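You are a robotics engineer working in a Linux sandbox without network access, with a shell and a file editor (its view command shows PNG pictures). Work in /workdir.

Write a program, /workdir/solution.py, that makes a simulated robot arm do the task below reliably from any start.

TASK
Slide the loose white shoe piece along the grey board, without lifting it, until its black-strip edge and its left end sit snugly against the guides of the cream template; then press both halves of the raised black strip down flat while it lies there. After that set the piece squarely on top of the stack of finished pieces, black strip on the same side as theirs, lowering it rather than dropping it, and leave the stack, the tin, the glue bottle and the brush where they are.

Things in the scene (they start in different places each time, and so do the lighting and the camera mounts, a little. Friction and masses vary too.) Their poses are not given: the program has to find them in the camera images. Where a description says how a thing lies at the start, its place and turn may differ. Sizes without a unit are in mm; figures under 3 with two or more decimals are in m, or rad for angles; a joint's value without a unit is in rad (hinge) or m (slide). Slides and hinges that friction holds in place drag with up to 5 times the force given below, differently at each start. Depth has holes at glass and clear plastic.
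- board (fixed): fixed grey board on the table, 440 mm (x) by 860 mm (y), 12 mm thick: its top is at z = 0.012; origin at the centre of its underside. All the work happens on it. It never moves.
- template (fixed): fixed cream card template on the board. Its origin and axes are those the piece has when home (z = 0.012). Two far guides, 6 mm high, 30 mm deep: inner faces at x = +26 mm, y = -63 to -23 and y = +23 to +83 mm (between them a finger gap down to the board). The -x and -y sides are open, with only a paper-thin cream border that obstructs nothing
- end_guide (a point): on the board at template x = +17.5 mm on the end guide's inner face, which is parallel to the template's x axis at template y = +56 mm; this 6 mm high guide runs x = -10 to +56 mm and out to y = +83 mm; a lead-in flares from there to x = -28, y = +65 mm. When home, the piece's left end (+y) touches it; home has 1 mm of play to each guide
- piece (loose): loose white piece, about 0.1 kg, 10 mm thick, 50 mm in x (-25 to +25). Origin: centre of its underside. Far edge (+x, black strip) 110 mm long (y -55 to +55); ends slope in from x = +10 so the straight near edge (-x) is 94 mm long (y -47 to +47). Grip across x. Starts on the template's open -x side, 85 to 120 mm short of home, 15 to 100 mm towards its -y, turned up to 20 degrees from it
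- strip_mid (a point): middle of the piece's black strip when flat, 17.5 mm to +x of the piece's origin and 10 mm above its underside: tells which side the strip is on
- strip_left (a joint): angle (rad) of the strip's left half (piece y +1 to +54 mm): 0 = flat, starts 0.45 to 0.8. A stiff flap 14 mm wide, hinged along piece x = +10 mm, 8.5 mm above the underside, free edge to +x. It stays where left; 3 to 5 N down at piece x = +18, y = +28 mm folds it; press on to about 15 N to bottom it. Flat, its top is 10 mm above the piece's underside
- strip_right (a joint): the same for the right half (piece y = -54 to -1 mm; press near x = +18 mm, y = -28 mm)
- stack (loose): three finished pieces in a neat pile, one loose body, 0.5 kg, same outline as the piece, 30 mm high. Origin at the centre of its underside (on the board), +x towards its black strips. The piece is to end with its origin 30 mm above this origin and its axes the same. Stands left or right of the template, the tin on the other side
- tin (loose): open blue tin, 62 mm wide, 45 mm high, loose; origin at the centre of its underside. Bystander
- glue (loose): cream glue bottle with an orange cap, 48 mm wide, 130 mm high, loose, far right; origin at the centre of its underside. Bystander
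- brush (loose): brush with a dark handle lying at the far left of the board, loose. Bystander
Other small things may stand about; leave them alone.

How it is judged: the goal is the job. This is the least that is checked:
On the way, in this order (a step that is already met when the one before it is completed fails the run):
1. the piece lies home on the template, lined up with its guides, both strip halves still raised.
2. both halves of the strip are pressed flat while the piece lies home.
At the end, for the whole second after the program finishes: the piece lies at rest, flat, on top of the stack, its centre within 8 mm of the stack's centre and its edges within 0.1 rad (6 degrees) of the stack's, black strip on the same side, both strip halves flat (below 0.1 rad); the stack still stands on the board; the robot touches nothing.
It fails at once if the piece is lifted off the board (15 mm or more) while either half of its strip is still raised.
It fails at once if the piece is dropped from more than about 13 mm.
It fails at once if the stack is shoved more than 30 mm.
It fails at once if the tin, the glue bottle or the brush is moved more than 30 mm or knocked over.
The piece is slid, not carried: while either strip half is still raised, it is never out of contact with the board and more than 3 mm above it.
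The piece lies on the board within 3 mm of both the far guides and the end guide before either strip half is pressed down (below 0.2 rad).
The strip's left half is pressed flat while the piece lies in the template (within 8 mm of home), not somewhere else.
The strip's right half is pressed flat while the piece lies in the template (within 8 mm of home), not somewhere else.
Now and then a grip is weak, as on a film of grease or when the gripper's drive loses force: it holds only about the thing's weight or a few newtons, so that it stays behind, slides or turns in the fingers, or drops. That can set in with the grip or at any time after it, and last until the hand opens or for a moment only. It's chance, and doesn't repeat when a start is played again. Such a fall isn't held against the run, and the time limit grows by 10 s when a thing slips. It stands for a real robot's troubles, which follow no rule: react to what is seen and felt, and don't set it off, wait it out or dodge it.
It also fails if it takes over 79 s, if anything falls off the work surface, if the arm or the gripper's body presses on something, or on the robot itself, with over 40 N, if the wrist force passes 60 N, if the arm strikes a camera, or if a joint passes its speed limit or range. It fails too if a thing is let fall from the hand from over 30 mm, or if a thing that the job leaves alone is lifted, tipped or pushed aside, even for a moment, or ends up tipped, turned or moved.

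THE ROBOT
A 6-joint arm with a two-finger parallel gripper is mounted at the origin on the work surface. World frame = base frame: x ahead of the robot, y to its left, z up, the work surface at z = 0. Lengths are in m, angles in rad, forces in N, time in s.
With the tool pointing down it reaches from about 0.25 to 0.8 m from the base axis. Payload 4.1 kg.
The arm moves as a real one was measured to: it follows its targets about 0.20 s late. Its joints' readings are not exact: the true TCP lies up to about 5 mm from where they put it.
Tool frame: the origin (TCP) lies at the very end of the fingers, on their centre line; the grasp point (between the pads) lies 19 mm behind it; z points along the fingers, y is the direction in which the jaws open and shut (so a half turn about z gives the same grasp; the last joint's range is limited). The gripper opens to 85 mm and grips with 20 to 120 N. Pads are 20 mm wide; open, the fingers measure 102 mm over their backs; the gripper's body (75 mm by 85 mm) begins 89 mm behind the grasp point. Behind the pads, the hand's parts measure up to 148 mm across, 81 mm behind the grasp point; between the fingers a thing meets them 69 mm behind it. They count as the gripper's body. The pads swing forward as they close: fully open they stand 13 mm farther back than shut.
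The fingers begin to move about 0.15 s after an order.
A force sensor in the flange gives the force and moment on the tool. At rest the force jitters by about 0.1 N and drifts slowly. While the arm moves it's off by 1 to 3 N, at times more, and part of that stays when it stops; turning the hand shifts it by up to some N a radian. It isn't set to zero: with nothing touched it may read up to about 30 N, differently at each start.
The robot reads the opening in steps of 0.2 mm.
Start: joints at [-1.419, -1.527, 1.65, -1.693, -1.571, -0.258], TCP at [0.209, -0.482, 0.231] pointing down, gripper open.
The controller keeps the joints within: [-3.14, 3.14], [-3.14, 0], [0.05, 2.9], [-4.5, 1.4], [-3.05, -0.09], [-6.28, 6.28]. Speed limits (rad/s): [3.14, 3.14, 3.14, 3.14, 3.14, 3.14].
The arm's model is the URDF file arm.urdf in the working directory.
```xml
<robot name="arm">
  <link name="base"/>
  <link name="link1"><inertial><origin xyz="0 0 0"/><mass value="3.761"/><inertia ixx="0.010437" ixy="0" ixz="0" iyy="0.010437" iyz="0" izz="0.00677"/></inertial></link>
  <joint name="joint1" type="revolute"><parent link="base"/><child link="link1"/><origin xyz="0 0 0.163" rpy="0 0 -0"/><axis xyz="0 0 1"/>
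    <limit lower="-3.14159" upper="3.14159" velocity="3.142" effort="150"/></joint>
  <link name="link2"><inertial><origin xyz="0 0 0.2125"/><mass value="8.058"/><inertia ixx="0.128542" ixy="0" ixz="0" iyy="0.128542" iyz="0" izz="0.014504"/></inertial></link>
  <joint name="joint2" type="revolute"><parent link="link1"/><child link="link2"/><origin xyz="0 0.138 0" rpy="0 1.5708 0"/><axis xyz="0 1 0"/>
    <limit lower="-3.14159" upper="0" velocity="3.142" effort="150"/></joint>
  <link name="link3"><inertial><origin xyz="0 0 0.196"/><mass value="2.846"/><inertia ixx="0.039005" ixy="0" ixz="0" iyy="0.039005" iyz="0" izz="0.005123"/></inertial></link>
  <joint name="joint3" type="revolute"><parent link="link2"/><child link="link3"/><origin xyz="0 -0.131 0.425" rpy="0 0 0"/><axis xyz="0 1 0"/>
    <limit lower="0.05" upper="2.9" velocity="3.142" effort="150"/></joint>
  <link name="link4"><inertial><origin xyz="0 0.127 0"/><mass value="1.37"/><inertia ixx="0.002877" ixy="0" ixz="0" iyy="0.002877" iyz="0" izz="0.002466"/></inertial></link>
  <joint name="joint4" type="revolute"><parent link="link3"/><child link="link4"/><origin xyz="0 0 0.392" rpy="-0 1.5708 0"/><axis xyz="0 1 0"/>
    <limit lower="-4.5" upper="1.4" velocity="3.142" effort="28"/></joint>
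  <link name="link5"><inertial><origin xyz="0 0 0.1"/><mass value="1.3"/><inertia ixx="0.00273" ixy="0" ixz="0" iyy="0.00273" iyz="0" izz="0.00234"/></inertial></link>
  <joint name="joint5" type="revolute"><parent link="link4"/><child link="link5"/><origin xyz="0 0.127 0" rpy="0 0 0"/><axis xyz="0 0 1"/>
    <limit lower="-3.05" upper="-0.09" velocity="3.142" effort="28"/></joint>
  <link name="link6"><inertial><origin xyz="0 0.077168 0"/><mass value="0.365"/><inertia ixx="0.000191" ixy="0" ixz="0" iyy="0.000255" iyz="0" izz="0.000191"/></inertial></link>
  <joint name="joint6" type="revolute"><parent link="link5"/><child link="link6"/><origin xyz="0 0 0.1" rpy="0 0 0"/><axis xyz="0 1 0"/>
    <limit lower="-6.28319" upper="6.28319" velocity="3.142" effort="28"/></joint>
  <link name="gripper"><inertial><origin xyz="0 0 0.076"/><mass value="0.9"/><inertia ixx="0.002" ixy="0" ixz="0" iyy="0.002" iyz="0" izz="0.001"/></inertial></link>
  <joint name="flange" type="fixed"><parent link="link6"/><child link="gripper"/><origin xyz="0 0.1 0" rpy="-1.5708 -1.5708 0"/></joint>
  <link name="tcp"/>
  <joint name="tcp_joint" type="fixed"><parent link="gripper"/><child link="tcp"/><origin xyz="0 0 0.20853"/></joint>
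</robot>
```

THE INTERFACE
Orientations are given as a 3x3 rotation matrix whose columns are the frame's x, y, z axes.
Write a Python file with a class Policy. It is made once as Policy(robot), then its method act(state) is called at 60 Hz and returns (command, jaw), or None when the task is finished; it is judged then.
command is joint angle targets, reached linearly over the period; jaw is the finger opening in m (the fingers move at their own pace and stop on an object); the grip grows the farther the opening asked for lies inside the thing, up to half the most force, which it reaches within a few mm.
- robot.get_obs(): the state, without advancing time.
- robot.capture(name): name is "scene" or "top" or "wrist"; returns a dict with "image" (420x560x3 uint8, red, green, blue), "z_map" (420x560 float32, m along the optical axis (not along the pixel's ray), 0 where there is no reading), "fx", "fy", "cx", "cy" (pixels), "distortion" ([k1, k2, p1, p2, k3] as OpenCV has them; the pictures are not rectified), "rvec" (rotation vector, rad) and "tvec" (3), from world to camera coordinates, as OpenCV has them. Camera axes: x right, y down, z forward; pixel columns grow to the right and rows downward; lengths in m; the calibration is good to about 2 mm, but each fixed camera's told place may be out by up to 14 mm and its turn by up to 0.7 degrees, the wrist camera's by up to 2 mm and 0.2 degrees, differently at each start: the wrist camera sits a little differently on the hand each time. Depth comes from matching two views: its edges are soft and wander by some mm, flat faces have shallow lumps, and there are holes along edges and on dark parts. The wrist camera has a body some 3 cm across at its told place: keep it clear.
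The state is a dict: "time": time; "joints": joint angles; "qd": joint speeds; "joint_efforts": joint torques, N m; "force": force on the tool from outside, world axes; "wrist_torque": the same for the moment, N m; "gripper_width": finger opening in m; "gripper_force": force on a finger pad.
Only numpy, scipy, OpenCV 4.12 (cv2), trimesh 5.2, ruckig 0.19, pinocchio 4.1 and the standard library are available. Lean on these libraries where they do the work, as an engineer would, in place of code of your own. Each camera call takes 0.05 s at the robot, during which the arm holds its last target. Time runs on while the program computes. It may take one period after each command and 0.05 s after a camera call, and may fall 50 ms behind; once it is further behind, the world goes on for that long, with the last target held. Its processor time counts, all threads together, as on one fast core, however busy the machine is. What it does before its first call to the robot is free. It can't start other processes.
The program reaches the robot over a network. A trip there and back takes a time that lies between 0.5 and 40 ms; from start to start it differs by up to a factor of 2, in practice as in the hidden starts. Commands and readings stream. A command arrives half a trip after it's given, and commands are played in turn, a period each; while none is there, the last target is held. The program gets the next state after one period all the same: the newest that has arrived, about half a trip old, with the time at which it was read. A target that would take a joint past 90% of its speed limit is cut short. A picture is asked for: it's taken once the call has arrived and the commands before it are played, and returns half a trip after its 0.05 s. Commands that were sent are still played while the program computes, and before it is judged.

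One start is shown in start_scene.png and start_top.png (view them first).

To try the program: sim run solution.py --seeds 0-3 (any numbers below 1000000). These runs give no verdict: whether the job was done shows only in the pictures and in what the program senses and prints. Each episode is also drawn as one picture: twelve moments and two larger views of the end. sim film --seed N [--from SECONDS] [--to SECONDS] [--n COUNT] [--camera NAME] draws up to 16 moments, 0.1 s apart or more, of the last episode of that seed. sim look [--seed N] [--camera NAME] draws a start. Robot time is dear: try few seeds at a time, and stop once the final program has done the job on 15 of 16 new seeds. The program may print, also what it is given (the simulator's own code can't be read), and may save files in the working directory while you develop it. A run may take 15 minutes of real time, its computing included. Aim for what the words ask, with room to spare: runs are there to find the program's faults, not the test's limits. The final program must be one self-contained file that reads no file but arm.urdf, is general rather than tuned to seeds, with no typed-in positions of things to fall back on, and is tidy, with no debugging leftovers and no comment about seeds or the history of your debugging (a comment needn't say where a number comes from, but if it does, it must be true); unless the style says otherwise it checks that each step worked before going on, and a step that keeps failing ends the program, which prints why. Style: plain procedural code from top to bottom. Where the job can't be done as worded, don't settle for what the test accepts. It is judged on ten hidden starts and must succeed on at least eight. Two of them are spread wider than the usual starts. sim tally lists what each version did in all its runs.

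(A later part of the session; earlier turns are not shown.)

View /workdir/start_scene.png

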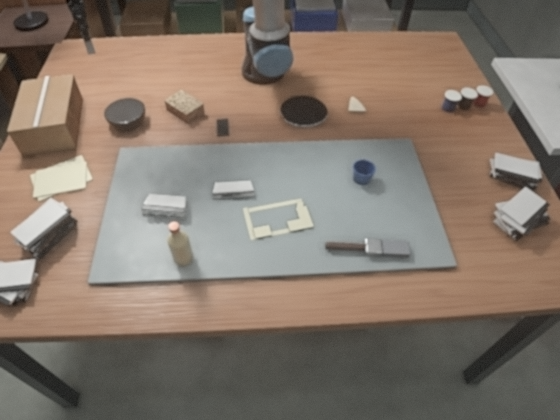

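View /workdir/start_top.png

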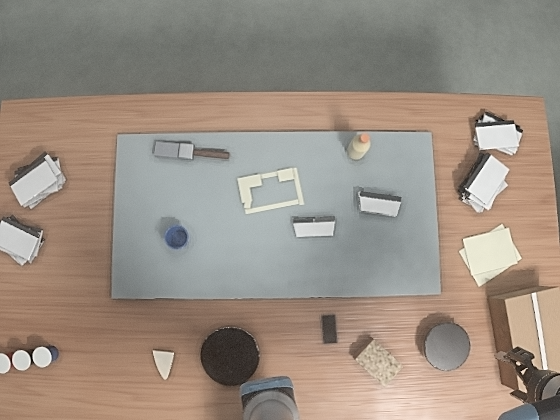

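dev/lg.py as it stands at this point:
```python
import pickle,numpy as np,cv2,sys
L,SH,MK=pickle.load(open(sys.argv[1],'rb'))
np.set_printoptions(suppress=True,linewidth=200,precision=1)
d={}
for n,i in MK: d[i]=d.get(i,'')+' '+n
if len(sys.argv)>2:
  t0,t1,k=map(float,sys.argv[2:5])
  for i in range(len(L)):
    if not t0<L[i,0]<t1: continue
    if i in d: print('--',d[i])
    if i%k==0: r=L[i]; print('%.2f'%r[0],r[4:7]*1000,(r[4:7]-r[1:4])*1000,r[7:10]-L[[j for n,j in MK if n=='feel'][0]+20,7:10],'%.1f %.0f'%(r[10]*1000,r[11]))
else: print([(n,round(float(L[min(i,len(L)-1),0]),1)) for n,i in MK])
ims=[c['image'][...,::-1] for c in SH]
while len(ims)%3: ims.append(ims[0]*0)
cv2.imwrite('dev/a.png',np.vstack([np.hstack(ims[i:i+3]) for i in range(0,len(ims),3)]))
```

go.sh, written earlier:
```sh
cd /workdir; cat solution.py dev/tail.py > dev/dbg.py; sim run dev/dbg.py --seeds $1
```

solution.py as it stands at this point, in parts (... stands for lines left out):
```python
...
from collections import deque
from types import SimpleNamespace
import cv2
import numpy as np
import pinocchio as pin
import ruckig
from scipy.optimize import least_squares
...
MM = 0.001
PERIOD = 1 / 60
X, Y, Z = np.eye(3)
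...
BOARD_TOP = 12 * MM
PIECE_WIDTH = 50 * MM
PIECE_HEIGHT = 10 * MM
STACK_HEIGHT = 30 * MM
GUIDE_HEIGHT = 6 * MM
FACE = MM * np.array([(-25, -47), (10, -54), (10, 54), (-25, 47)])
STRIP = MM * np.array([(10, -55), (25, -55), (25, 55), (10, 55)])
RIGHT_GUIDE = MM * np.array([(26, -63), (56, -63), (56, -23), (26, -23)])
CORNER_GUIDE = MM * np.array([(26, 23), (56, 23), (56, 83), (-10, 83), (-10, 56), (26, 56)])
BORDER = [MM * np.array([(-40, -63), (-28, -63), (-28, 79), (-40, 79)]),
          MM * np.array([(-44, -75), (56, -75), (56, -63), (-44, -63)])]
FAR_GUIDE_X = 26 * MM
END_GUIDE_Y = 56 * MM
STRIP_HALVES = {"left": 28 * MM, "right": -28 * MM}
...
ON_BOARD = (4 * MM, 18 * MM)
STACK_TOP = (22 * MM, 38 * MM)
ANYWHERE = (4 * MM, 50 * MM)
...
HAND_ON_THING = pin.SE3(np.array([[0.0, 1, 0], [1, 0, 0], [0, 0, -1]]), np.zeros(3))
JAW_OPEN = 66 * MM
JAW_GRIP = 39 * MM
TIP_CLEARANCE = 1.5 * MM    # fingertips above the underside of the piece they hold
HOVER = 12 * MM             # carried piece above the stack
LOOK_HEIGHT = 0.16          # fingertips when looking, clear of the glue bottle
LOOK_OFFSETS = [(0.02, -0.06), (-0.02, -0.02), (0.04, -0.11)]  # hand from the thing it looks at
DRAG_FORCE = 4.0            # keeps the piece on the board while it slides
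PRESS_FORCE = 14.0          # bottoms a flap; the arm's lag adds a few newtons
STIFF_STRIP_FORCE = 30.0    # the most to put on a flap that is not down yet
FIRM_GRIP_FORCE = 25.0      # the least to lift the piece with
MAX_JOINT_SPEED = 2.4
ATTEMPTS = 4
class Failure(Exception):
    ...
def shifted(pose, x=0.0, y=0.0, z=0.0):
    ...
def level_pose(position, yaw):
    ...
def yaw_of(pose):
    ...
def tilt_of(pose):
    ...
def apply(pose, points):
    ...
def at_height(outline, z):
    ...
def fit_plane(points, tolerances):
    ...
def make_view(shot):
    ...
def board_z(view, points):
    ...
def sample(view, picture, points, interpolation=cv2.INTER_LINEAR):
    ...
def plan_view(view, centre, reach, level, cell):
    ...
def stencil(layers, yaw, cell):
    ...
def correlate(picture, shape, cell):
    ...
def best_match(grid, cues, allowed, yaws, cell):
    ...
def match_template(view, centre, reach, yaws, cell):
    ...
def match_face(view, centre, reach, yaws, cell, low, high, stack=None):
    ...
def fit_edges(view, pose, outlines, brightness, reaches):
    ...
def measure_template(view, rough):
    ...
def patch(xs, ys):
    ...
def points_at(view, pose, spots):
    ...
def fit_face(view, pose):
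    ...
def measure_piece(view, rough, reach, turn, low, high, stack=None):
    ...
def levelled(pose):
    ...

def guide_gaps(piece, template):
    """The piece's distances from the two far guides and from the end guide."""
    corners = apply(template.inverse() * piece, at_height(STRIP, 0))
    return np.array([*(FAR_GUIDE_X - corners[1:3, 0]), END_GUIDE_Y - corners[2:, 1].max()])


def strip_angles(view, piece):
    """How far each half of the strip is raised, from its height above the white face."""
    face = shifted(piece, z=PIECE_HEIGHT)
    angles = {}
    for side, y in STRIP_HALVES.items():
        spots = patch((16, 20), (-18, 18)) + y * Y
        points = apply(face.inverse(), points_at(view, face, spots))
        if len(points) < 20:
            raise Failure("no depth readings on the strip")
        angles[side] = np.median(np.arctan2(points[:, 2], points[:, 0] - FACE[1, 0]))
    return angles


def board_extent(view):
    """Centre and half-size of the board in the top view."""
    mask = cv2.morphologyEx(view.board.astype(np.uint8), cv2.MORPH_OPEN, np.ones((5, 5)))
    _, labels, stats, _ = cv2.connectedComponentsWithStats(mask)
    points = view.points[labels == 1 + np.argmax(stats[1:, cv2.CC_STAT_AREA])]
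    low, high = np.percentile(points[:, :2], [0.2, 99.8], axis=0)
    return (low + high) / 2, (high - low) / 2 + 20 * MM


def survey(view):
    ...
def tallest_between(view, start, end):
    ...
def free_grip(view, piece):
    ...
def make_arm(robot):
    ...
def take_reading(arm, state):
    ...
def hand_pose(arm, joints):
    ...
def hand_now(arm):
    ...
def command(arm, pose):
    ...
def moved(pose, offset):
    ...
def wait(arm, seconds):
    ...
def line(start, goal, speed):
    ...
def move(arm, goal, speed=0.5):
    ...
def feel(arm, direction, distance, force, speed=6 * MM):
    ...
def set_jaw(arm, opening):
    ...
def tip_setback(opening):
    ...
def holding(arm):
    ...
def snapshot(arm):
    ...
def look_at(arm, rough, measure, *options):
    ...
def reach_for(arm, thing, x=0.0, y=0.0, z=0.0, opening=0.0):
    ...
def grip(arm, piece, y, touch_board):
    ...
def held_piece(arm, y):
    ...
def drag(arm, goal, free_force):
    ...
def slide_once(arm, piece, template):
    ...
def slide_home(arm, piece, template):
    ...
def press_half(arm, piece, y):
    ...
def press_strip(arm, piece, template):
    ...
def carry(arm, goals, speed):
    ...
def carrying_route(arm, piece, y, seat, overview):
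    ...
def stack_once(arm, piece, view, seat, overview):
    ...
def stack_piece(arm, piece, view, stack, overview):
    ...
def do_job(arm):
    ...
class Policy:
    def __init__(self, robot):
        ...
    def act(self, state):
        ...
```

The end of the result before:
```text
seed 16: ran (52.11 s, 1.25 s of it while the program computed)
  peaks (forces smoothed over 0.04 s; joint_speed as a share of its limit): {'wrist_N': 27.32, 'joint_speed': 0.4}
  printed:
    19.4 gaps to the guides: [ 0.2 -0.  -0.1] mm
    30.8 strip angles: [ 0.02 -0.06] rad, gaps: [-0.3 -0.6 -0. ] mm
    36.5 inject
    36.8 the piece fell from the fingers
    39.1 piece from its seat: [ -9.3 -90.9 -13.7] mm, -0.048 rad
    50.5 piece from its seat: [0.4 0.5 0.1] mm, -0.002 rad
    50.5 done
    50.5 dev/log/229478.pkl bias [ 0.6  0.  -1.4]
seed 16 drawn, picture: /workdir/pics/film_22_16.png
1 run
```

```bash
cd /workdir; sim run solution.py --seeds 100-107
```

```text
seed 100: ran (53.49 s, 1.18 s of it while the program computed)
  peaks (forces smoothed over 0.04 s; joint_speed as a share of its limit): {'wrist_N': 32.55, 'joint_speed': 0.42}
  printed:
    gaps to the guides: [-0.2  0.2  3.3] mm
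    gaps to the guides: [0.3 0.2 0.1] mm
    strip angles: [ 0.02 -0.04] rad, gaps: [-0.5 -0.5  0.2] mm
    piece from its seat: [ 0.5 -0.4 -0.2] mm, -0.003 rad
    done
seed 101: ran (43.33 s, 1.05 s of it while the program computed)
  peaks (forces smoothed over 0.04 s; joint_speed as a share of its limit): {'wrist_N': 20.87, 'joint_speed': 0.41}
  printed:
    gaps to the guides: [-0.1  0.  -0.2] mm
    strip angles: [-0.01 -0.04] rad, gaps: [-0.3 -0.7 -0.1] mm
    piece from its seat: [ 0.6 -0.6  0. ] mm, 0.004 rad
    done
seed 102: ran (41.84 s, 1.07 s of it while the program computed)
  peaks (forces smoothed over 0.04 s; joint_speed as a share of its limit): {'wrist_N': 26.97, 'joint_speed': 0.36}
  printed:
    gaps to the guides: [ 0.2  0.1 -0.2] mm
    strip angles: [ 0.03 -0.04] rad, gaps: [-0.  -0.3 -0.1] mm
    piece from its seat: [0.1 0.8 0.1] mm, 0.002 rad
    done
seed 103: ran (43.2 s, 1.13 s of it while the program computed)
  peaks (forces smoothed over 0.04 s; joint_speed as a share of its limit): {'wrist_N': 20.52, 'joint_speed': 0.35}
  printed:
    gaps to the guides: [0.  0.1 0.1] mm
    strip angles: [ 0.02 -0.02] rad, gaps: [-0.5 -0.4  0.2] mm
    piece from its seat: [0.2 0.3 0.2] mm, -0.006 rad
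    done
seed 104: ran (43.08 s, 1.22 s of it while the program computed)
  peaks (forces smoothed over 0.04 s; joint_speed as a share of its limit): {'wrist_N': 24.27, 'joint_speed': 0.41}
  printed:
    gaps to the guides: [ 0.2  0.3 -0. ] mm
    strip angles: [ 0.05 -0.05] rad, gaps: [-0.1 -0.4 -0. ] mm
    piece from its seat: [ 0.7 -0.1  0.1] mm, 0.003 rad
    done
seed 105: ran (43.05 s, 1.21 s of it while the program computed)
  peaks (forces smoothed over 0.04 s; joint_speed as a share of its limit): {'wrist_N': 20.48, 'joint_speed': 0.38}
  printed:
    gaps to the guides: [ 0.3  0.4 -0.2] mm
    strip angles: [ 0.03 -0.02] rad, gaps: [-0.1 -0.3 -0.2] mm
    piece from its seat: [-0.1  0.5 -0. ] mm, 0.002 rad
    done
seed 106: ran (50.25 s, 1.41 s of it while the program computed)
  peaks (forces smoothed over 0.04 s; joint_speed as a share of its limit): {'wrist_N': 20.66, 'joint_speed': 0.4}
  printed:
    gaps to the guides: [-0.1 -0.1  0.2] mm
    strip angles: [ 0.   -0.04] rad, gaps: [-0.4 -0.1  0.2] mm
    the piece fell from the fingers
    piece from its seat: [-21.3 393.  -30.1] mm, 0.195 rad
    piece from its seat: [ 0.  -0.3 -0. ] mm, -0.003 rad
    done
seed 107: ran (43.58 s, 1.26 s of it while the program computed)
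  peaks (forces smoothed over 0.04 s; joint_speed as a share of its limit): {'wrist_N': 19.41, 'joint_speed': 0.43}
  printed:
    gaps to the guides: [0.6 0.4 0.5] mm
    strip angles: [ 0.02 -0.09] rad, gaps: [-0.1  0.   0.5] mm
    piece from its seat: [-0.1  0.4 -0. ] mm, -0.005 rad
    done
seed 100 drawn, picture: /workdir/pics/film_30_100.png
seed 101 drawn, picture: /workdir/pics/film_30_101.png
seed 102 drawn, picture: /workdir/pics/film_30_102.png
seed 103 drawn, picture: /workdir/pics/film_30_103.png
seed 104 drawn, picture: /workdir/pics/film_30_104.png
seed 105 drawn, picture: /workdir/pics/film_30_105.png
seed 106 drawn, picture: /workdir/pics/film_30_106.png
seed 107 drawn, picture: /workdir/pics/film_30_107.png
8 run
```

```bash
cd /workdir; sh dev/go.sh 100; f=$(ls -t dev/log/*.pkl | head -1); python3 dev/lg.py $f; python3 dev/lg.py $f 11.5 18 6
```

View /workdir/pics/film_30_100.png

```text
seed 100: ran (42.76 s, 1.05 s of it while the program computed)
  peaks (forces smoothed over 0.04 s; joint_speed as a share of its limit): {'wrist_N': 25.41, 'joint_speed': 0.42}
  printed:
    18.9 gaps to the guides: [0.3 0.2 0.1] mm
    30.1 strip angles: [ 0.   -0.03] rad, gaps: [-0.3 -0.4  0.3] mm
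    41.2 piece from its seat: [ 0.6 -0.5 -0.1] mm, -0.001 rad
    41.2 done
    41.2 dev/log/231302.pkl bias [ 0.6  0.  -0.8]
seed 100 drawn, picture: /workdir/pics/film_31_100.png
1 run
[('look_at', 0.5), ('look_at', 3.1), ('look_at', 4.7), ('grip', 5.8), ('feel', 7.2), ('set_jaw', 9.7), ('drag', 10.2), ('held_piece', 11.9), ('drag', 12.4), ('feel', 13.6), ('feel', 15.1), ('set_jaw', 16.7), ('look_at', 17.2), ('press_half', 19.1), ('press_half', 24.0), ('look_at', 28.6), ('grip', 30.3), ('feel', 31.7), ('set_jaw', 33.0), ('carry', 33.5), ('carry', 34.4), ('held_piece', 36.5), ('carry', 37.0), ('feel', 38.0), ('set_jaw', 39.2), ('look_at', 39.7)]
11.57 [496.3 -11.3   8.3] [-6.2 -6.7  0.2] [-0.2 -0.6  2.9] 45.3 61
11.67 [499.3  -8.3   8.3] [-5.  -5.5  0.2] [-1.5 -0.7  1.8] 45.3 61
11.77 [501.8  -5.6   8.3] [-3.4 -3.8  0.2] [-0.5 -1.   2.6] 45.3 61
11.87 [503.7  -3.7   8.3] [-1.7 -2.1  0.2] [-0.9 -1.2  3.3] 45.3 61
--  held_piece
11.97 [504.8  -2.6   8.3] [-0.6 -0.9  0.2] [-0.5 -1.3  3.6] 45.3 61
12.07 [505.2  -2.1   8.3] [-0.1 -0.5  0.2] [-0.7 -1.3  3.6] 45.3 61
12.17 [505.4  -1.9   8.3] [ 0.1 -0.3  0.3] [-0.8 -1.6  3.8] 45.3 61
--  drag
12.41 [505.5  -1.8   8.3] [ 0.1 -0.2  0.2] [-0.7 -1.8  3.7] 45.3 61
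12.51 [505.6  -1.8   8.3] [-0.5 -0.1  0.2] [-0.7 -1.5  3.6] 45.3 61
12.61 [505.7  -1.8   8.3] [-2.9  0.4  0.2] [-1.2 -0.8  3.9] 45.3 61
12.71 [506.6  -1.9   8.3] [-6.6  1.   0.2] [-1.3 -0.4  3.5] 45.3 61
12.81 [509.1  -2.3   8.3] [-10.5   1.7   0.2] [-1.6 -0.3  2.6] 45.3 61
12.91 [513.4  -3.    8.2] [-13.1   2.1   0.1] [-1.5 -0.1  0.7] 45.3 61
13.01 [519.1  -3.9   8.2] [-14.3   2.3   0.2] [-0.9 -0.2  1. ] 45.3 61
13.11 [525.6  -5.    8.3] [-14.8   2.4   0.2] [-0.8 -0.6  2. ] 45.3 61
13.21 [532.3  -6.    8.2] [-14.8   2.4   0.2] [-1.3  0.   1.1] 45.3 61
13.31 [539.1  -7.1   8.2] [-13.4   2.1   0.2] [-1.3 -0.1  1.8] 45.3 61
13.41 [545.6  -8.2   8.2] [-10.3   1.6   0.2] [-1.4  0.3  2.7] 45.3 61
13.51 [550.9  -9.1   8.2] [-6.3  1.   0.3] [-0.4  0.1  2.9] 45.3 61
--  feel
13.61 [554.4  -9.6   8.2] [-2.9  0.4  0.3] [-0.7  0.2  4.1] 45.3 61
13.71 [556.3  -9.9   8.3] [-1.   0.1  0.3] [-1.1  0.1  4.5] 45.3 61
13.81 [557.  -10.1   8.2] [-0.3 -0.   0.3] [-0.8 -0.   4.3] 45.3 61
13.91 [557.3 -10.1   8.2] [ 0.  -0.1  0.3] [-0.8  0.1  4.4] 45.3 61
14.01 [557.4 -10.1   8.2] [-0.2 -0.   0.3] [-1.  -0.   4.5] 45.3 61
14.11 [557.5 -10.1   8.2] [-0.7  0.1  0.3] [-0.9  0.1  4.4] 45.3 61
14.21 [557.8 -10.2   8.2] [-1.   0.2  0.3] [-1.   0.   4.1] 45.3 61
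14.31 [558.3 -10.3   8.2] [-1.1  0.2  0.3] [-1.3 -0.   4.3] 45.3 61
14.41 [558.9 -10.4   8.2] [-1.1  0.2  0.3] [-1.2 -0.1  4.3] 45.3 61
14.51 [559.4 -10.5   8.2] [-1.1  0.2  0.3] [-1.4 -0.5  4.2] 45.3 61
14.61 [560.  -10.6   8.2] [-1.2  0.2  0.2] [-1.3  0.   4.2] 45.3 61
14.71 [560.6 -10.7   8.2] [-1.1  0.2  0.3] [-1.3 -0.   4.2] 45.3 61
14.81 [560.9 -10.7   8.2] [-1.4  0.3  0.2] [-6.8  0.9  9.2] 45.3 62
14.91 [561.1 -10.8   8.2] [ 0.2 -0.   0.2] [-13.3   1.7  14.6] 45.3 62
15.01 [561.1 -10.8   8.2] [ 0.4 -0.1  0.2] [-10.4   1.   11.1] 45.3 62
--  feel
15.11 [560.9 -10.8   8.2] [ 0.3 -0.1  0.3] [-5.6 -0.1  7.1] 45.3 62
15.21 [560.8 -10.8   8.2] [ 0.2 -0.1  0.3] [-2.8 -0.5  4.9] 45.3 61
15.31 [560.8 -10.8   8.2] [ 0.2 -0.1  0.3] [-1.8 -0.5  4.1] 45.3 61
15.41 [560.8 -10.8   8.2] [ 0.2 -0.1  0.3] [-1.5 -0.4  4. ] 45.3 61
15.51 [560.8 -10.8   8.2] [ 0.1 -0.4  0.3] [-1.5 -0.5  3.7] 45.3 61
15.61 [560.8 -10.7   8.2] [-0.  -0.9  0.3] [-1.6 -1.   3.7] 45.3 61
15.71 [560.8 -10.5   8.2] [-0.  -1.3  0.3] [-1.9 -1.5  4. ] 45.3 61
15.81 [560.9 -10.    8.2] [-0.1 -1.4  0.3] [-1.7 -1.5  4.2] 45.3 61
15.91 [561.   -9.5   8.2] [-0.1 -1.5  0.3] [-1.7 -1.4  4.5] 45.3 61
16.01 [561.   -8.9   8.2] [-0.2 -1.5  0.2] [-1.6 -1.6  4.2] 45.3 61
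16.11 [561.2  -8.4   8.2] [-0.1 -1.5  0.3] [-1.7 -1.8  4.4] 45.3 61
16.21 [561.3  -7.7   8.2] [-0.1 -1.5  0.3] [-1.6 -1.7  4.3] 45.3 61
16.31 [561.4  -7.2   8.2] [-0.1 -1.5  0.3] [-1.9 -3.5  4.3] 45.3 61
16.41 [561.4  -7.1   8.2] [-0.3 -2.   0.3] [-3.3 -6.8  4.6] 45.3 61
16.51 [561.4  -6.9   8.2] [0.1 0.1 0.3] [ -4.4 -10.4   4.9] 45.3 61
16.61 [561.4  -7.1   8.2] [0.2 0.2 0.3] [-3.4 -6.7  5.2] 45.3 61
--  set_jaw
16.71 [561.4  -7.3   8.2] [0.2 0.1 0.3] [-2.4 -3.1  4.8] 45.3 61
16.81 [561.3  -7.4   8.2] [0.1 0.  0.3] [-1.5 -1.   4.7] 45.3 61
16.91 [561.3  -7.3   8.1] [0.  0.  0.1] [ 0.2 -0.6 -1.1] 49.0 15
17.01 [561.2  -7.3   7.9] [0. 0. 0.] [ 0.6 -0.2  0.1] 63.7 0
17.11 [561.2  -7.4   7.9] [-0.  0. -0.] [ 0.4 -0.3 -0.3] 65.9 0
--  look_at
17.21 [561.2  -7.4   7.9] [-0.  0. -0.] [ 0.5 -0.2 -0.1] 65.9 0
17.31 [561.2  -7.4   8. ] [ 0.   0.  -3.3] [ 0.2 -0.4 -0.3] 65.9 0
17.41 [561.1  -7.4   8.6] [ -0.1   0.  -18.6] [ 0.4 -0.4 -0.9] 65.9 0
17.51 [560.9  -7.3  14.2] [ -0.3   0.1 -43.5] [ 0.4 -0.4 -2.4] 65.9 0
17.61 [561.   -7.4  30. ] [ -0.2   0.  -65.2] [ 0.1  0.3 -2.5] 65.9 0
17.71 [561.7  -7.5  56.8] [  0.5  -0.2 -70.6] [ 1.4 -0.8  1.2] 65.9 0
17.81 [562.5  -7.7  88.9] [  1.3  -0.3 -56.5] [0.7 1.2 1.1] 65.9 0
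17.91 [562.7  -7.8 117.4] [  1.5  -0.4 -32.5] [0.5 0.3 1.2] 65.9 0
```

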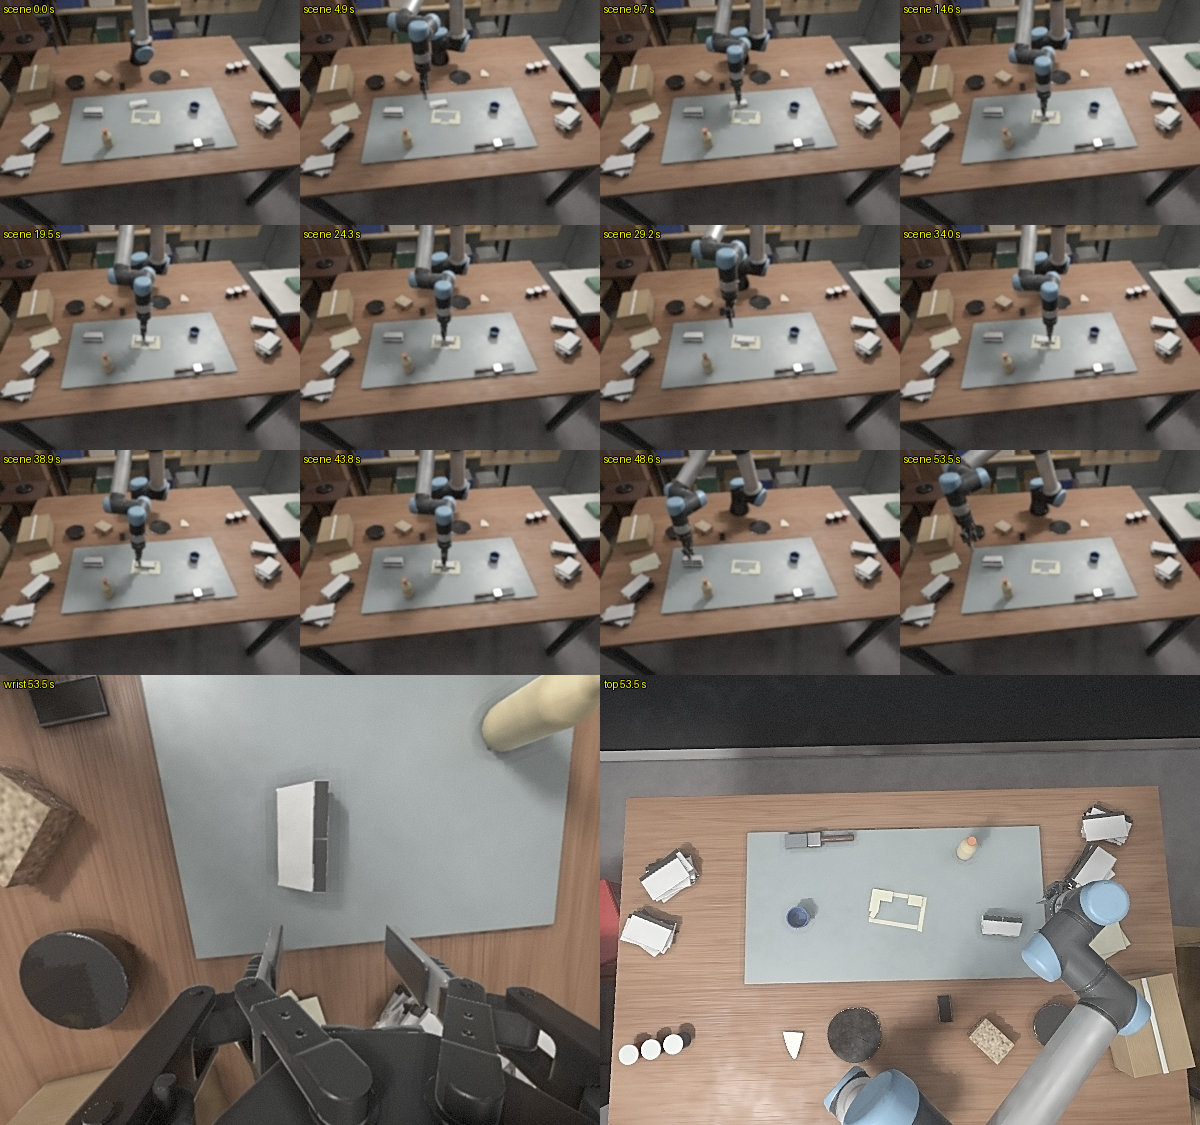

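```bash
cd /workdir; sim run solution.py --seeds 108-115; sim tally | tail -30
```

```text
seed 108: ran (43.75 s, 1.23 s of it while the program computed)
  peaks (forces smoothed over 0.04 s; joint_speed as a share of its limit): {'wrist_N': 21.81, 'joint_speed': 0.4}
  printed:
    gaps to the guides: [ 0.5  0.3 -0.1] mm
    strip angles: [ 0.03 -0.06] rad, gaps: [-0.2 -0.2 -0. ] mm
    piece from its seat: [ 0.1  0.8 -0. ] mm, 0.004 rad
    done
seed 109: ran (43.45 s, 0.94 s of it while the program computed)
  peaks (forces smoothed over 0.04 s; joint_speed as a share of its limit): {'wrist_N': 20.61, 'joint_speed': 0.44}
  printed:
    gaps to the guides: [1.  0.3 0.2] mm
    strip angles: [ 0.03 -0.03] rad, gaps: [-0.1 -0.   0.3] mm
    piece from its seat: [ 0.6 -0.1 -0.1] mm, -0.004 rad
    done
seed 110: ran (42.9 s, 1.26 s of it while the program computed)
  peaks (forces smoothed over 0.04 s; joint_speed as a share of its limit): {'wrist_N': 21.4, 'joint_speed': 0.44}
  printed:
    gaps to the guides: [ 0.3  0.2 -0.1] mm
    strip angles: [ 0.07 -0.08] rad, gaps: [-0.3 -0.4  0. ] mm
    piece from its seat: [ 0.6 -0.5  0. ] mm, 0.007 rad
    done
seed 111: ran (43.82 s, 1.27 s of it while the program computed)
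  peaks (forces smoothed over 0.04 s; joint_speed as a share of its limit): {'wrist_N': 24.7, 'joint_speed': 0.43}
  printed:
    gaps to the guides: [ 0.1  0.2 -0.2] mm
    strip angles: [ 0.03 -0.06] rad, gaps: [-0.2 -0.5 -0.1] mm
    piece from its seat: [ 0.5 -0.2 -0.1] mm, -0.002 rad
    done
seed 112: ran (43.07 s, 1.28 s of it while the program computed)
  peaks (forces smoothed over 0.04 s; joint_speed as a share of its limit): {'wrist_N': 20.98, 'joint_speed': 0.35}
  printed:
    gaps to the guides: [0.2 0.3 0. ] mm
    strip angles: [ 0.   -0.07] rad, gaps: [-0.1 -0.1  0.1] mm
    piece from its seat: [-0.1  0.7  0.1] mm, 0.003 rad
    done
seed 113: ran (41.85 s, 1.08 s of it while the program computed)
  peaks (forces smoothed over 0.04 s; joint_speed as a share of its limit): {'wrist_N': 27.81, 'joint_speed': 0.39}
  printed:
    gaps to the guides: [0.5 0.4 0.1] mm
    strip angles: [ 0.06 -0.05] rad, gaps: [-0.1 -0.1  0.2] mm
    piece from its seat: [0.4 0.3 0. ] mm, 0.005 rad
    done
seed 114: ran (42.63 s, 1.03 s of it while the program computed)
  peaks (forces smoothed over 0.04 s; joint_speed as a share of its limit): {'wrist_N': 19.63, 'joint_speed': 0.4}
  printed:
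    gaps to the guides: [0.4 0.3 0.4] mm
    strip angles: [ 0.02 -0.08] rad, gaps: [-0.1  0.1  0.6] mm
    piece from its seat: [-0.4  0.2  0.1] mm, 0.001 rad
    done
seed 115: ran (43.64 s, 1.36 s of it while the program computed)
  peaks (forces smoothed over 0.04 s; joint_speed as a share of its limit): {'wrist_N': 19.84, 'joint_speed': 0.43}
  printed:
    gaps to the guides: [0.6 0.4 0.4] mm
    strip angles: [ 0.03 -0.03] rad, gaps: [-0.   0.2  0.5] mm
    piece from its seat: [0.1 0.3 0. ] mm, -0.000 rad
    done
seed 108 drawn, picture: /workdir/pics/film_39_108.png
seed 109 drawn, picture: /workdir/pics/film_39_109.png
seed 110 drawn, picture: /workdir/pics/film_39_110.png
seed 111 drawn, picture: /workdir/pics/film_39_111.png
seed 112 drawn, picture: /workdir/pics/film_39_112.png
seed 113 drawn, picture: /workdir/pics/film_39_113.png
seed 114 drawn, picture: /workdir/pics/film_39_114.png
seed 115 drawn, picture: /workdir/pics/film_39_115.png
8 run
versions 1-3: 4 runs
version 4, dev/dbg.py: 6 runs, on seeds 3-8; peak wrist force 25 N, highest fall 0 mm, largest shift of a thing to be left alone 0 mm
version 5, dev/dbg_lean.py: 1 runs, on seeds 9; peak wrist force 2 N, highest fall 0 mm, largest shift of a thing to be left alone 0 mm
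version 6, dev/dbg_guide.py: 1 runs, on seeds 10; peak wrist force 24 N, highest fall 0 mm, largest shift of a thing to be left alone 0 mm
version 7, dev/dbg_askew.py: 1 runs, on seeds 11; peak wrist force 28 N, highest fall 6 mm, largest shift of a thing to be left alone 0 mm
version 8, dev/dbg_lean.py: 2 runs, on seeds 9,12; peak wrist force 25 N, highest fall 4 mm, largest shift of a thing to be left alone 0 mm
version 9, dev/dbg_lean.py: 2 runs, on seeds 9,13; peak wrist force 23 N, highest fall 4 mm, largest shift of a thing to be left alone 0 mm
version 10, dev/dbg_askew.py: 1 runs, on seeds 14; peak wrist force 21 N, highest fall 4 mm, largest shift of a thing to be left alone 0 mm
version 11, dev/dbg_lean.py: 2 runs, on seeds 15-16; peak wrist force 27 N, highest fall 6 mm, largest shift of a thing to be left alone 0 mm
version 12, dev/dbg_lean.py: 1 runs, on seeds 16; peak wrist force 25 N, highest fall 4 mm, largest shift of a thing to be left alone 1 mm
version 13, dev/dbg_lean.py: 1 runs, on seeds 16; peak wrist force 27 N, highest fall 6 mm, largest shift of a thing to be left alone 1 mm
version 14, solution.py as it stands: 16 runs, on seeds 100-115; peak wrist force 32 N, highest fall 0 mm, largest shift of a thing to be left alone 0 mm
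version 15, dev/dbg.py: 1 runs, on seeds 100; peak wrist force 25 N, highest fall 0 mm, largest shift of a thing to be left alone 0 mm
```

```bash
cd /workdir; cat > dev/t7.py <<'E'
import sys,pickle,glob; sys.path.insert(0,'.')
from solution import *
np.set_printoptions(suppress=True,precision=2,linewidth=200)
ims=[cv2.imread(f'pics/film_{30 if s<108 else 39}_{s}.png')[740:940,210:410] for s in range(100,116)]
cv2.imwrite('dev/a.png',np.vstack([np.hstack(ims[:8]),np.hstack(ims[8:])]))
for f in sorted(glob.glob('dev/log/*.pkl')):
    L,SH,MK=pickle.load(open(f,'rb'))
    if len(SH)!=9: continue
    T,P,S=survey(make_view(SH[0])); r=[]
    for k,g,b in ((6,T,ON_BOARD),(7,S,(.038,.066)),(8,S,ANYWHERE)):
        v=make_view(SH[k]); p=measure_piece(v,g,.04,12,*b); r.append(np.array([*strip_angles(v,p).values()]))
        if k==6:
            F=shifted(p,z=.01); pr=[np.median(apply(F.inverse(),points_at(v,F,patch((x,x+4),(y,y+16))))[:,2])*1000 for x in (0,16) for y in (30,10,-26,-46)]
    ph=[i for n,i in MK if n=='press_half']; z=[L[i:i+290,6].min()*1000 for i in ph]
    print(f[8:14],*r,np.array(pr),'tip z L-R %.2f'%(z[0]-z[1]))
E
python3 dev/t7.py
```

View /workdir/dev/a.png

```text
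219382 [ 0.02 -0.06] [-0.01 -0.05] [ 0.01 -0.05] [ 0.32  0.08 -0.36 -0.35  0.13  0.19 -0.42 -0.61] tip z L-R 0.01
219390 [ 0.   -0.04] [-0.   -0.05] [-0.01 -0.03] [ 0.15  0.25 -0.08 -0.23 -0.14  0.34 -0.16 -0.51] tip z L-R -0.04
220619 [ 0.02 -0.04] [-0.02 -0.05] [ 0.03 -0.05] [ 0.19  0.28 -0.04 -0.38  0.13  0.1  -0.35 -0.25] tip z L-R -0.02
220621 [ 0.01 -0.03] [-0.02 -0.02] [-0.02 -0.06] [ 0.29 -0.1  -0.31 -0.21  0.29 -0.1  -0.13 -0.29] tip z L-R -0.11
220622 [ 0.04 -0.02] [-0.   -0.04] [ 0.04 -0.03] [ 0.45 -0.01 -0.38 -0.13  0.14  0.25 -0.14 -0.17] tip z L-R -0.07
220625 [ 0.01 -0.05] [-0.02 -0.04] [ 0.01 -0.04] [ 0.2   0.22 -0.11 -0.2  -0.11  0.11 -0.42 -0.49] tip z L-R -0.06
220971 [-0.01 -0.03] [-0.   -0.03] [ 0.02 -0.02] [ 0.17  0.11  0.04 -0.01  0.14 -0.28 -0.36 -0.23] tip z L-R 0.01
220978 [ 0.03 -0.04] [-0.07 -0.1 ] [ 0.03 -0.03] [ 0.11  0.25 -0.26 -0.23  0.34  0.14 -0.03 -0.46] tip z L-R 0.01
Traceback (most recent call last):
  File "/workdir/dev/t7.py", line 11, in <module>
    v=make_view(SH[k]); p=measure_piece(v,g,.04,12,*b); r.append(np.array([*strip_angles(v,p).values()]))
                          ~~~~~~~~~~~~~^^^^^^^^^^^^^^^
  File "/workdir/solution.py", line 283, in measure_piece
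    face = match_face(view, rough.translation, reach + 0.06, yaws, 2 * MM, low, high, stack)
  File "/workdir/solution.py", line 210, in match_face
    raise Failure("no white piece is to be seen where one should be")
solution.Failure: no white piece is to be seen where one should be
```

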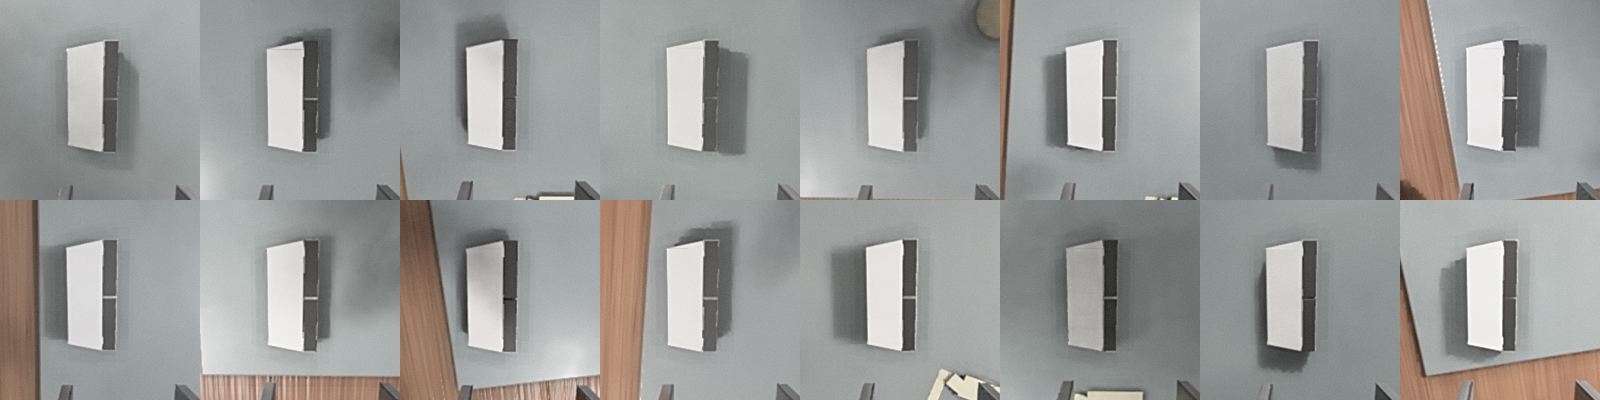

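```bash
cd /workdir; python3 - <<'E'
s=open('solution.py').read()
i=s.index("def strip_angles"); j=s.index("def board_extent")
s=s[:i]+'''def strip_angles(view, piece):
    """How far each half of the strip is raised, from its height above the white face beside it."""
    face = shifted(piece, z=PIECE_HEIGHT)
    angles = {}
    for side, y in STRIP_HALVES.items():
        white, strip = (apply(face.inverse(), points_at(view, face, patch(xs, (-18, 18)) + y * Y))
                        for xs in [(-6, 6), (16, 20)])
        if min(len(white), len(strip)) < 20:
            raise Failure("no depth readings on the strip")
        rise = strip[:, 2] - np.median(white[:, 2])
        angles[side] = np.median(np.arctan2(rise, strip[:, 0] - STRIP[0, 0]))
    return angles


'''+s[j:]
open('solution.py','w').write(s)
E
python3 - <<'E'
import sys,pickle,glob; sys.path.insert(0,'.')
from solution import *
np.set_printoptions(suppress=True,precision=2)
for f in sorted(glob.glob('dev/log/*.pkl')):
    L,SH,MK=pickle.load(open(f,'rb'))
    if len(SH)<8 or '221900' in f: continue
    T,P,S=survey(make_view(SH[0])); r=[]
    for k in (5,6):
        v=make_view(SH[k]); r.append(np.array([*strip_angles(v,measure_piece(v,T,.04,12,*ON_BOARD)).values()]))
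    print(f[8:14],*r)
E
```

```text
219382 [0.56 0.81] [-0.02 -0.02]
219390 [0.71 0.63] [-0.03 -0.02]
220619 [0.77 0.55] [-0.02 -0.01]
220621 [0.65 0.64] [-0.01 -0.01]
220622 [0.64 0.47] [0. 0.]
220625 [0.67 0.63] [-0.03 -0.02]
220971 [0.67 0.66] [-0.03 -0.02]
220978 [0.53 0.61] [-0.01 -0.01]
222287 [0.7  0.56] [-0.02 -0.02]
224231 [0.76 0.65] [-0.03 -0.03]
224719 [0.81 0.72] [-0.   -0.06]
225706 [0.8  0.68] [-0.03 -0.04]
226227 [0.81 0.47] [ 0.01 -0.01]
226664 [0.49 0.53] [-0.02 -0.03]
227138 [0.62 0.71] [-0.03 -0.04]
227251 [0.76 0.58] [-0.02 -0.05]
228653 [0.58 0.72] [-0.02 -0.04]
229478 [0.59 0.72] [-0.01 -0.03]
231302 [0.72 0.71] [-0.02 -0.02]
```

```bash
cd /workdir; sim run solution.py --seeds 200-207 | grep -v drawn; sim run solution.py --seeds 208-215 | grep -v drawn; sim tally | tail -2; python3 - <<'E'
import cv2,glob,numpy as np
ims=[cv2.imread(glob.glob(f'pics/film_*_{s}.png')[0]) for s in range(200,216)]
t=[np.hstack([i[720:960,210:410],i[790:1030,720:1070]]) for i in ims]
cv2.imwrite('dev/a.png',np.vstack([np.hstack(t[k:k+4]) for k in range(0,16,4)]))
E
```

View /workdir/dev/a.png

```text
seed 200: ran (43.43 s, 1.26 s of it while the program computed)
  peaks (forces smoothed over 0.04 s; joint_speed as a share of its limit): {'wrist_N': 23.11, 'joint_speed': 0.4}
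  printed:
    gaps to the guides: [0.  0.2 0.1] mm
    strip angles: [ 0.   -0.04] rad, gaps: [-0.1 -0.5  0.1] mm
    piece from its seat: [-0.   0.2 -0. ] mm, -0.004 rad
    done
seed 201: ran (43.18 s, 1.27 s of it while the program computed)
  peaks (forces smoothed over 0.04 s; joint_speed as a share of its limit): {'wrist_N': 26.8, 'joint_speed': 0.39}
  printed:
    gaps to the guides: [-0.  -0.3 -0.1] mm
    strip angles: [ 0.01 -0.01] rad, gaps: [-0.4 -0.4  0. ] mm
    piece from its seat: [0.6 0.2 0.1] mm, 0.007 rad
    done
seed 202: ran (43.68 s, 1.18 s of it while the program computed)
  peaks (forces smoothed over 0.04 s; joint_speed as a share of its limit): {'wrist_N': 24.35, 'joint_speed': 0.42}
  printed:
    gaps to the guides: [0.3 0.2 0.3] mm
    strip angles: [-0.02 -0.04] rad, gaps: [-0.2 -0.3  0.4] mm
    piece from its seat: [ 0.3 -0.6 -0.1] mm, -0.003 rad
    done
seed 203: ran (42.99 s, 1.03 s of it while the program computed)
  peaks (forces smoothed over 0.04 s; joint_speed as a share of its limit): {'wrist_N': 19.69, 'joint_speed': 0.45}
  printed:
    gaps to the guides: [ 0.2  0.1 -0.1] mm
    strip angles: [-0.01 -0.01] rad, gaps: [-0.6 -0.5 -0.1] mm
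    piece from its seat: [-0.2  0.6  0.1] mm, -0.003 rad
    done
seed 204: ran (42.53 s, 1.27 s of it while the program computed)
  peaks (forces smoothed over 0.04 s; joint_speed as a share of its limit): {'wrist_N': 28.2, 'joint_speed': 0.38}
  printed:
    gaps to the guides: [ 0.2  0.2 -0.1] mm
    strip angles: [-0.01 -0.02] rad, gaps: [-0.3 -0.1 -0.2] mm
    piece from its seat: [-0.4  0.3 -0. ] mm, 0.001 rad
    done
seed 205: ran (43.28 s, 1.2 s of it while the program computed)
  peaks (forces smoothed over 0.04 s; joint_speed as a share of its limit): {'wrist_N': 23.6, 'joint_speed': 0.41}
  printed:
    gaps to the guides: [ 0.2  0.4 -0.1] mm
    strip angles: [-0.03 -0.01] rad, gaps: [-0.2 -0.2 -0.1] mm
    piece from its seat: [-0.1  0.5  0.1] mm, 0.003 rad
    done
seed 206: ran (43.29 s, 1.1 s of it while the program computed)
  peaks (forces smoothed over 0.04 s; joint_speed as a share of its limit): {'wrist_N': 24.32, 'joint_speed': 0.43}
  printed:
    gaps to the guides: [0.3 0.4 0.1] mm
    strip angles: [ 0.   -0.02] rad, gaps: [-0.5 -0.2  0. ] mm
    piece from its seat: [-0.3  0.7  0.1] mm, -0.004 rad
    done
seed 207: ran (42.08 s, 1.15 s of it while the program computed)
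  peaks (forces smoothed over 0.04 s; joint_speed as a share of its limit): {'wrist_N': 25.23, 'joint_speed': 0.41}
  printed:
    gaps to the guides: [0.6 0.3 0.2] mm
    strip angles: [-0.03 -0.05] rad, gaps: [-0.1  0.1  0.1] mm
    piece from its seat: [-0.3  0.7  0.1] mm, 0.004 rad
    done
8 run
seed 208: ran (43.67 s, 1.24 s of it while the program computed)
  peaks (forces smoothed over 0.04 s; joint_speed as a share of its limit): {'wrist_N': 18.62, 'joint_speed': 0.4}
  printed:
    gaps to the guides: [0.7 0.2 0.2] mm
    strip angles: [-0.01 -0.03] rad, gaps: [-0.5 -0.   0.3] mm
    piece from its seat: [0.6 0.3 0. ] mm, -0.003 rad
    done
seed 209: ran (43.58 s, 1.22 s of it while the program computed)
  peaks (forces smoothed over 0.04 s; joint_speed as a share of its limit): {'wrist_N': 21.82, 'joint_speed': 0.45}
  printed:
    gaps to the guides: [0.4 0.3 0.2] mm
    strip angles: [-0.   -0.08] rad, gaps: [-0.1 -0.1  0.2] mm
    piece from its seat: [ 0.2 -0.  -0.1] mm, 0.001 rad
    done
seed 210: ran (43.52 s, 1.27 s of it while the program computed)
  peaks (forces smoothed over 0.04 s; joint_speed as a share of its limit): {'wrist_N': 22.75, 'joint_speed': 0.44}
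  printed:
    gaps to the guides: [ 0.2  0.4 -0. ] mm
    strip angles: [-0.01 -0.02] rad, gaps: [-0.3 -0.2  0.1] mm
    piece from its seat: [ 0.1  0.1 -0.2] mm, -0.000 rad
    done
seed 211: ran (41.98 s, 1.27 s of it while the program computed)
  peaks (forces smoothed over 0.04 s; joint_speed as a share of its limit): {'wrist_N': 24.37, 'joint_speed': 0.43}
  printed:
    gaps to the guides: [0.7 0.5 0.2] mm
    strip angles: [-0.02 -0.05] rad, gaps: [-0.2  0.   0.2] mm
    piece from its seat: [-0.1  0.5  0.2] mm, 0.002 rad
    done
seed 212: ran (44.92 s, 1.21 s of it while the program computed)
  peaks (forces smoothed over 0.04 s; joint_speed as a share of its limit): {'wrist_N': 19.18, 'joint_speed': 0.44}
  printed:
    gaps to the guides: [ 0.3 -0.  -0.1] mm
    strip angles: [-0.   -0.02] rad, gaps: [-0.  -0.8  0. ] mm
    piece from its seat: [ 0.4 -1.4  0. ] mm, 0.001 rad
    done
seed 213: ran (43.71 s, 1.21 s of it while the program computed)
  peaks (forces smoothed over 0.04 s; joint_speed as a share of its limit): {'wrist_N': 19.16, 'joint_speed': 0.42}
  printed:
    gaps to the guides: [ 0.3  0.  -0.1] mm
    strip angles: [-0.02 -0.02] rad, gaps: [-0.4 -0.1 -0.1] mm
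    piece from its seat: [-0.   1.   0.1] mm, 0.000 rad
    done
seed 214: ran (42.56 s, 1.3 s of it while the program computed)
  peaks (forces smoothed over 0.04 s; joint_speed as a share of its limit): {'wrist_N': 26.94, 'joint_speed': 0.43}
  printed:
    gaps to the guides: [ 0.3  0.1 -0. ] mm
    strip angles: [-0.02  0.01] rad, gaps: [-0.3 -0.3  0.1] mm
    piece from its seat: [-0.   0.5 -0. ] mm, 0.002 rad
    done
seed 215: ran (44.16 s, 1.23 s of it while the program computed)
  peaks (forces smoothed over 0.04 s; joint_speed as a share of its limit): {'wrist_N': 19.61, 'joint_speed': 0.42}
  printed:
    gaps to the guides: [0.5 0.2 0.4] mm
    strip angles: [-0.02 -0.03] rad, gaps: [-0.1 -0.1  0.5] mm
    piece from its seat: [-0.  -0.8  0.1] mm, -0.001 rad
    done
8 run
version 15, dev/dbg.py: 1 runs, on seeds 100; peak wrist force 25 N, highest fall 0 mm, largest shift of a thing to be left alone 0 mm
version 16, solution.py as it stands: 16 runs, on seeds 200-215; peak wrist force 28 N, highest fall 0 mm, largest shift of a thing to be left alone 0 mm
```

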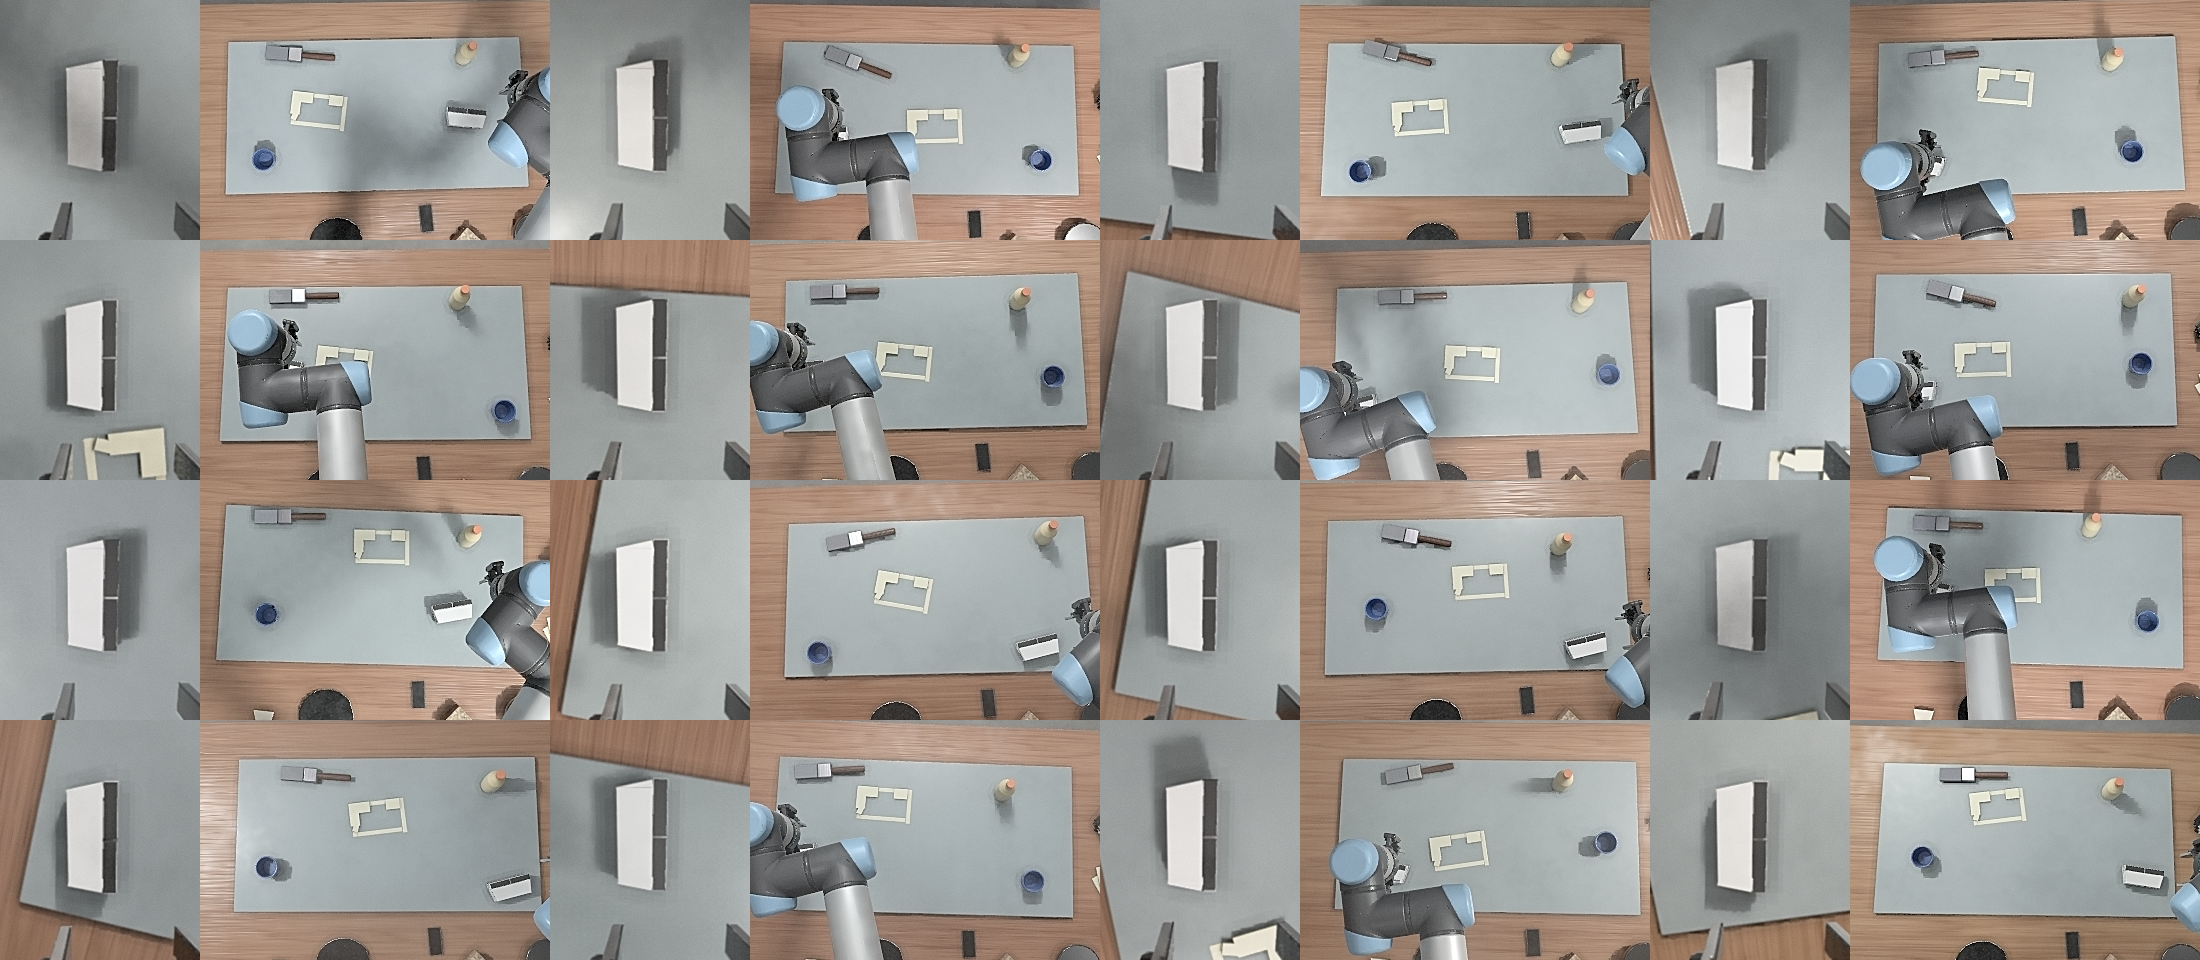

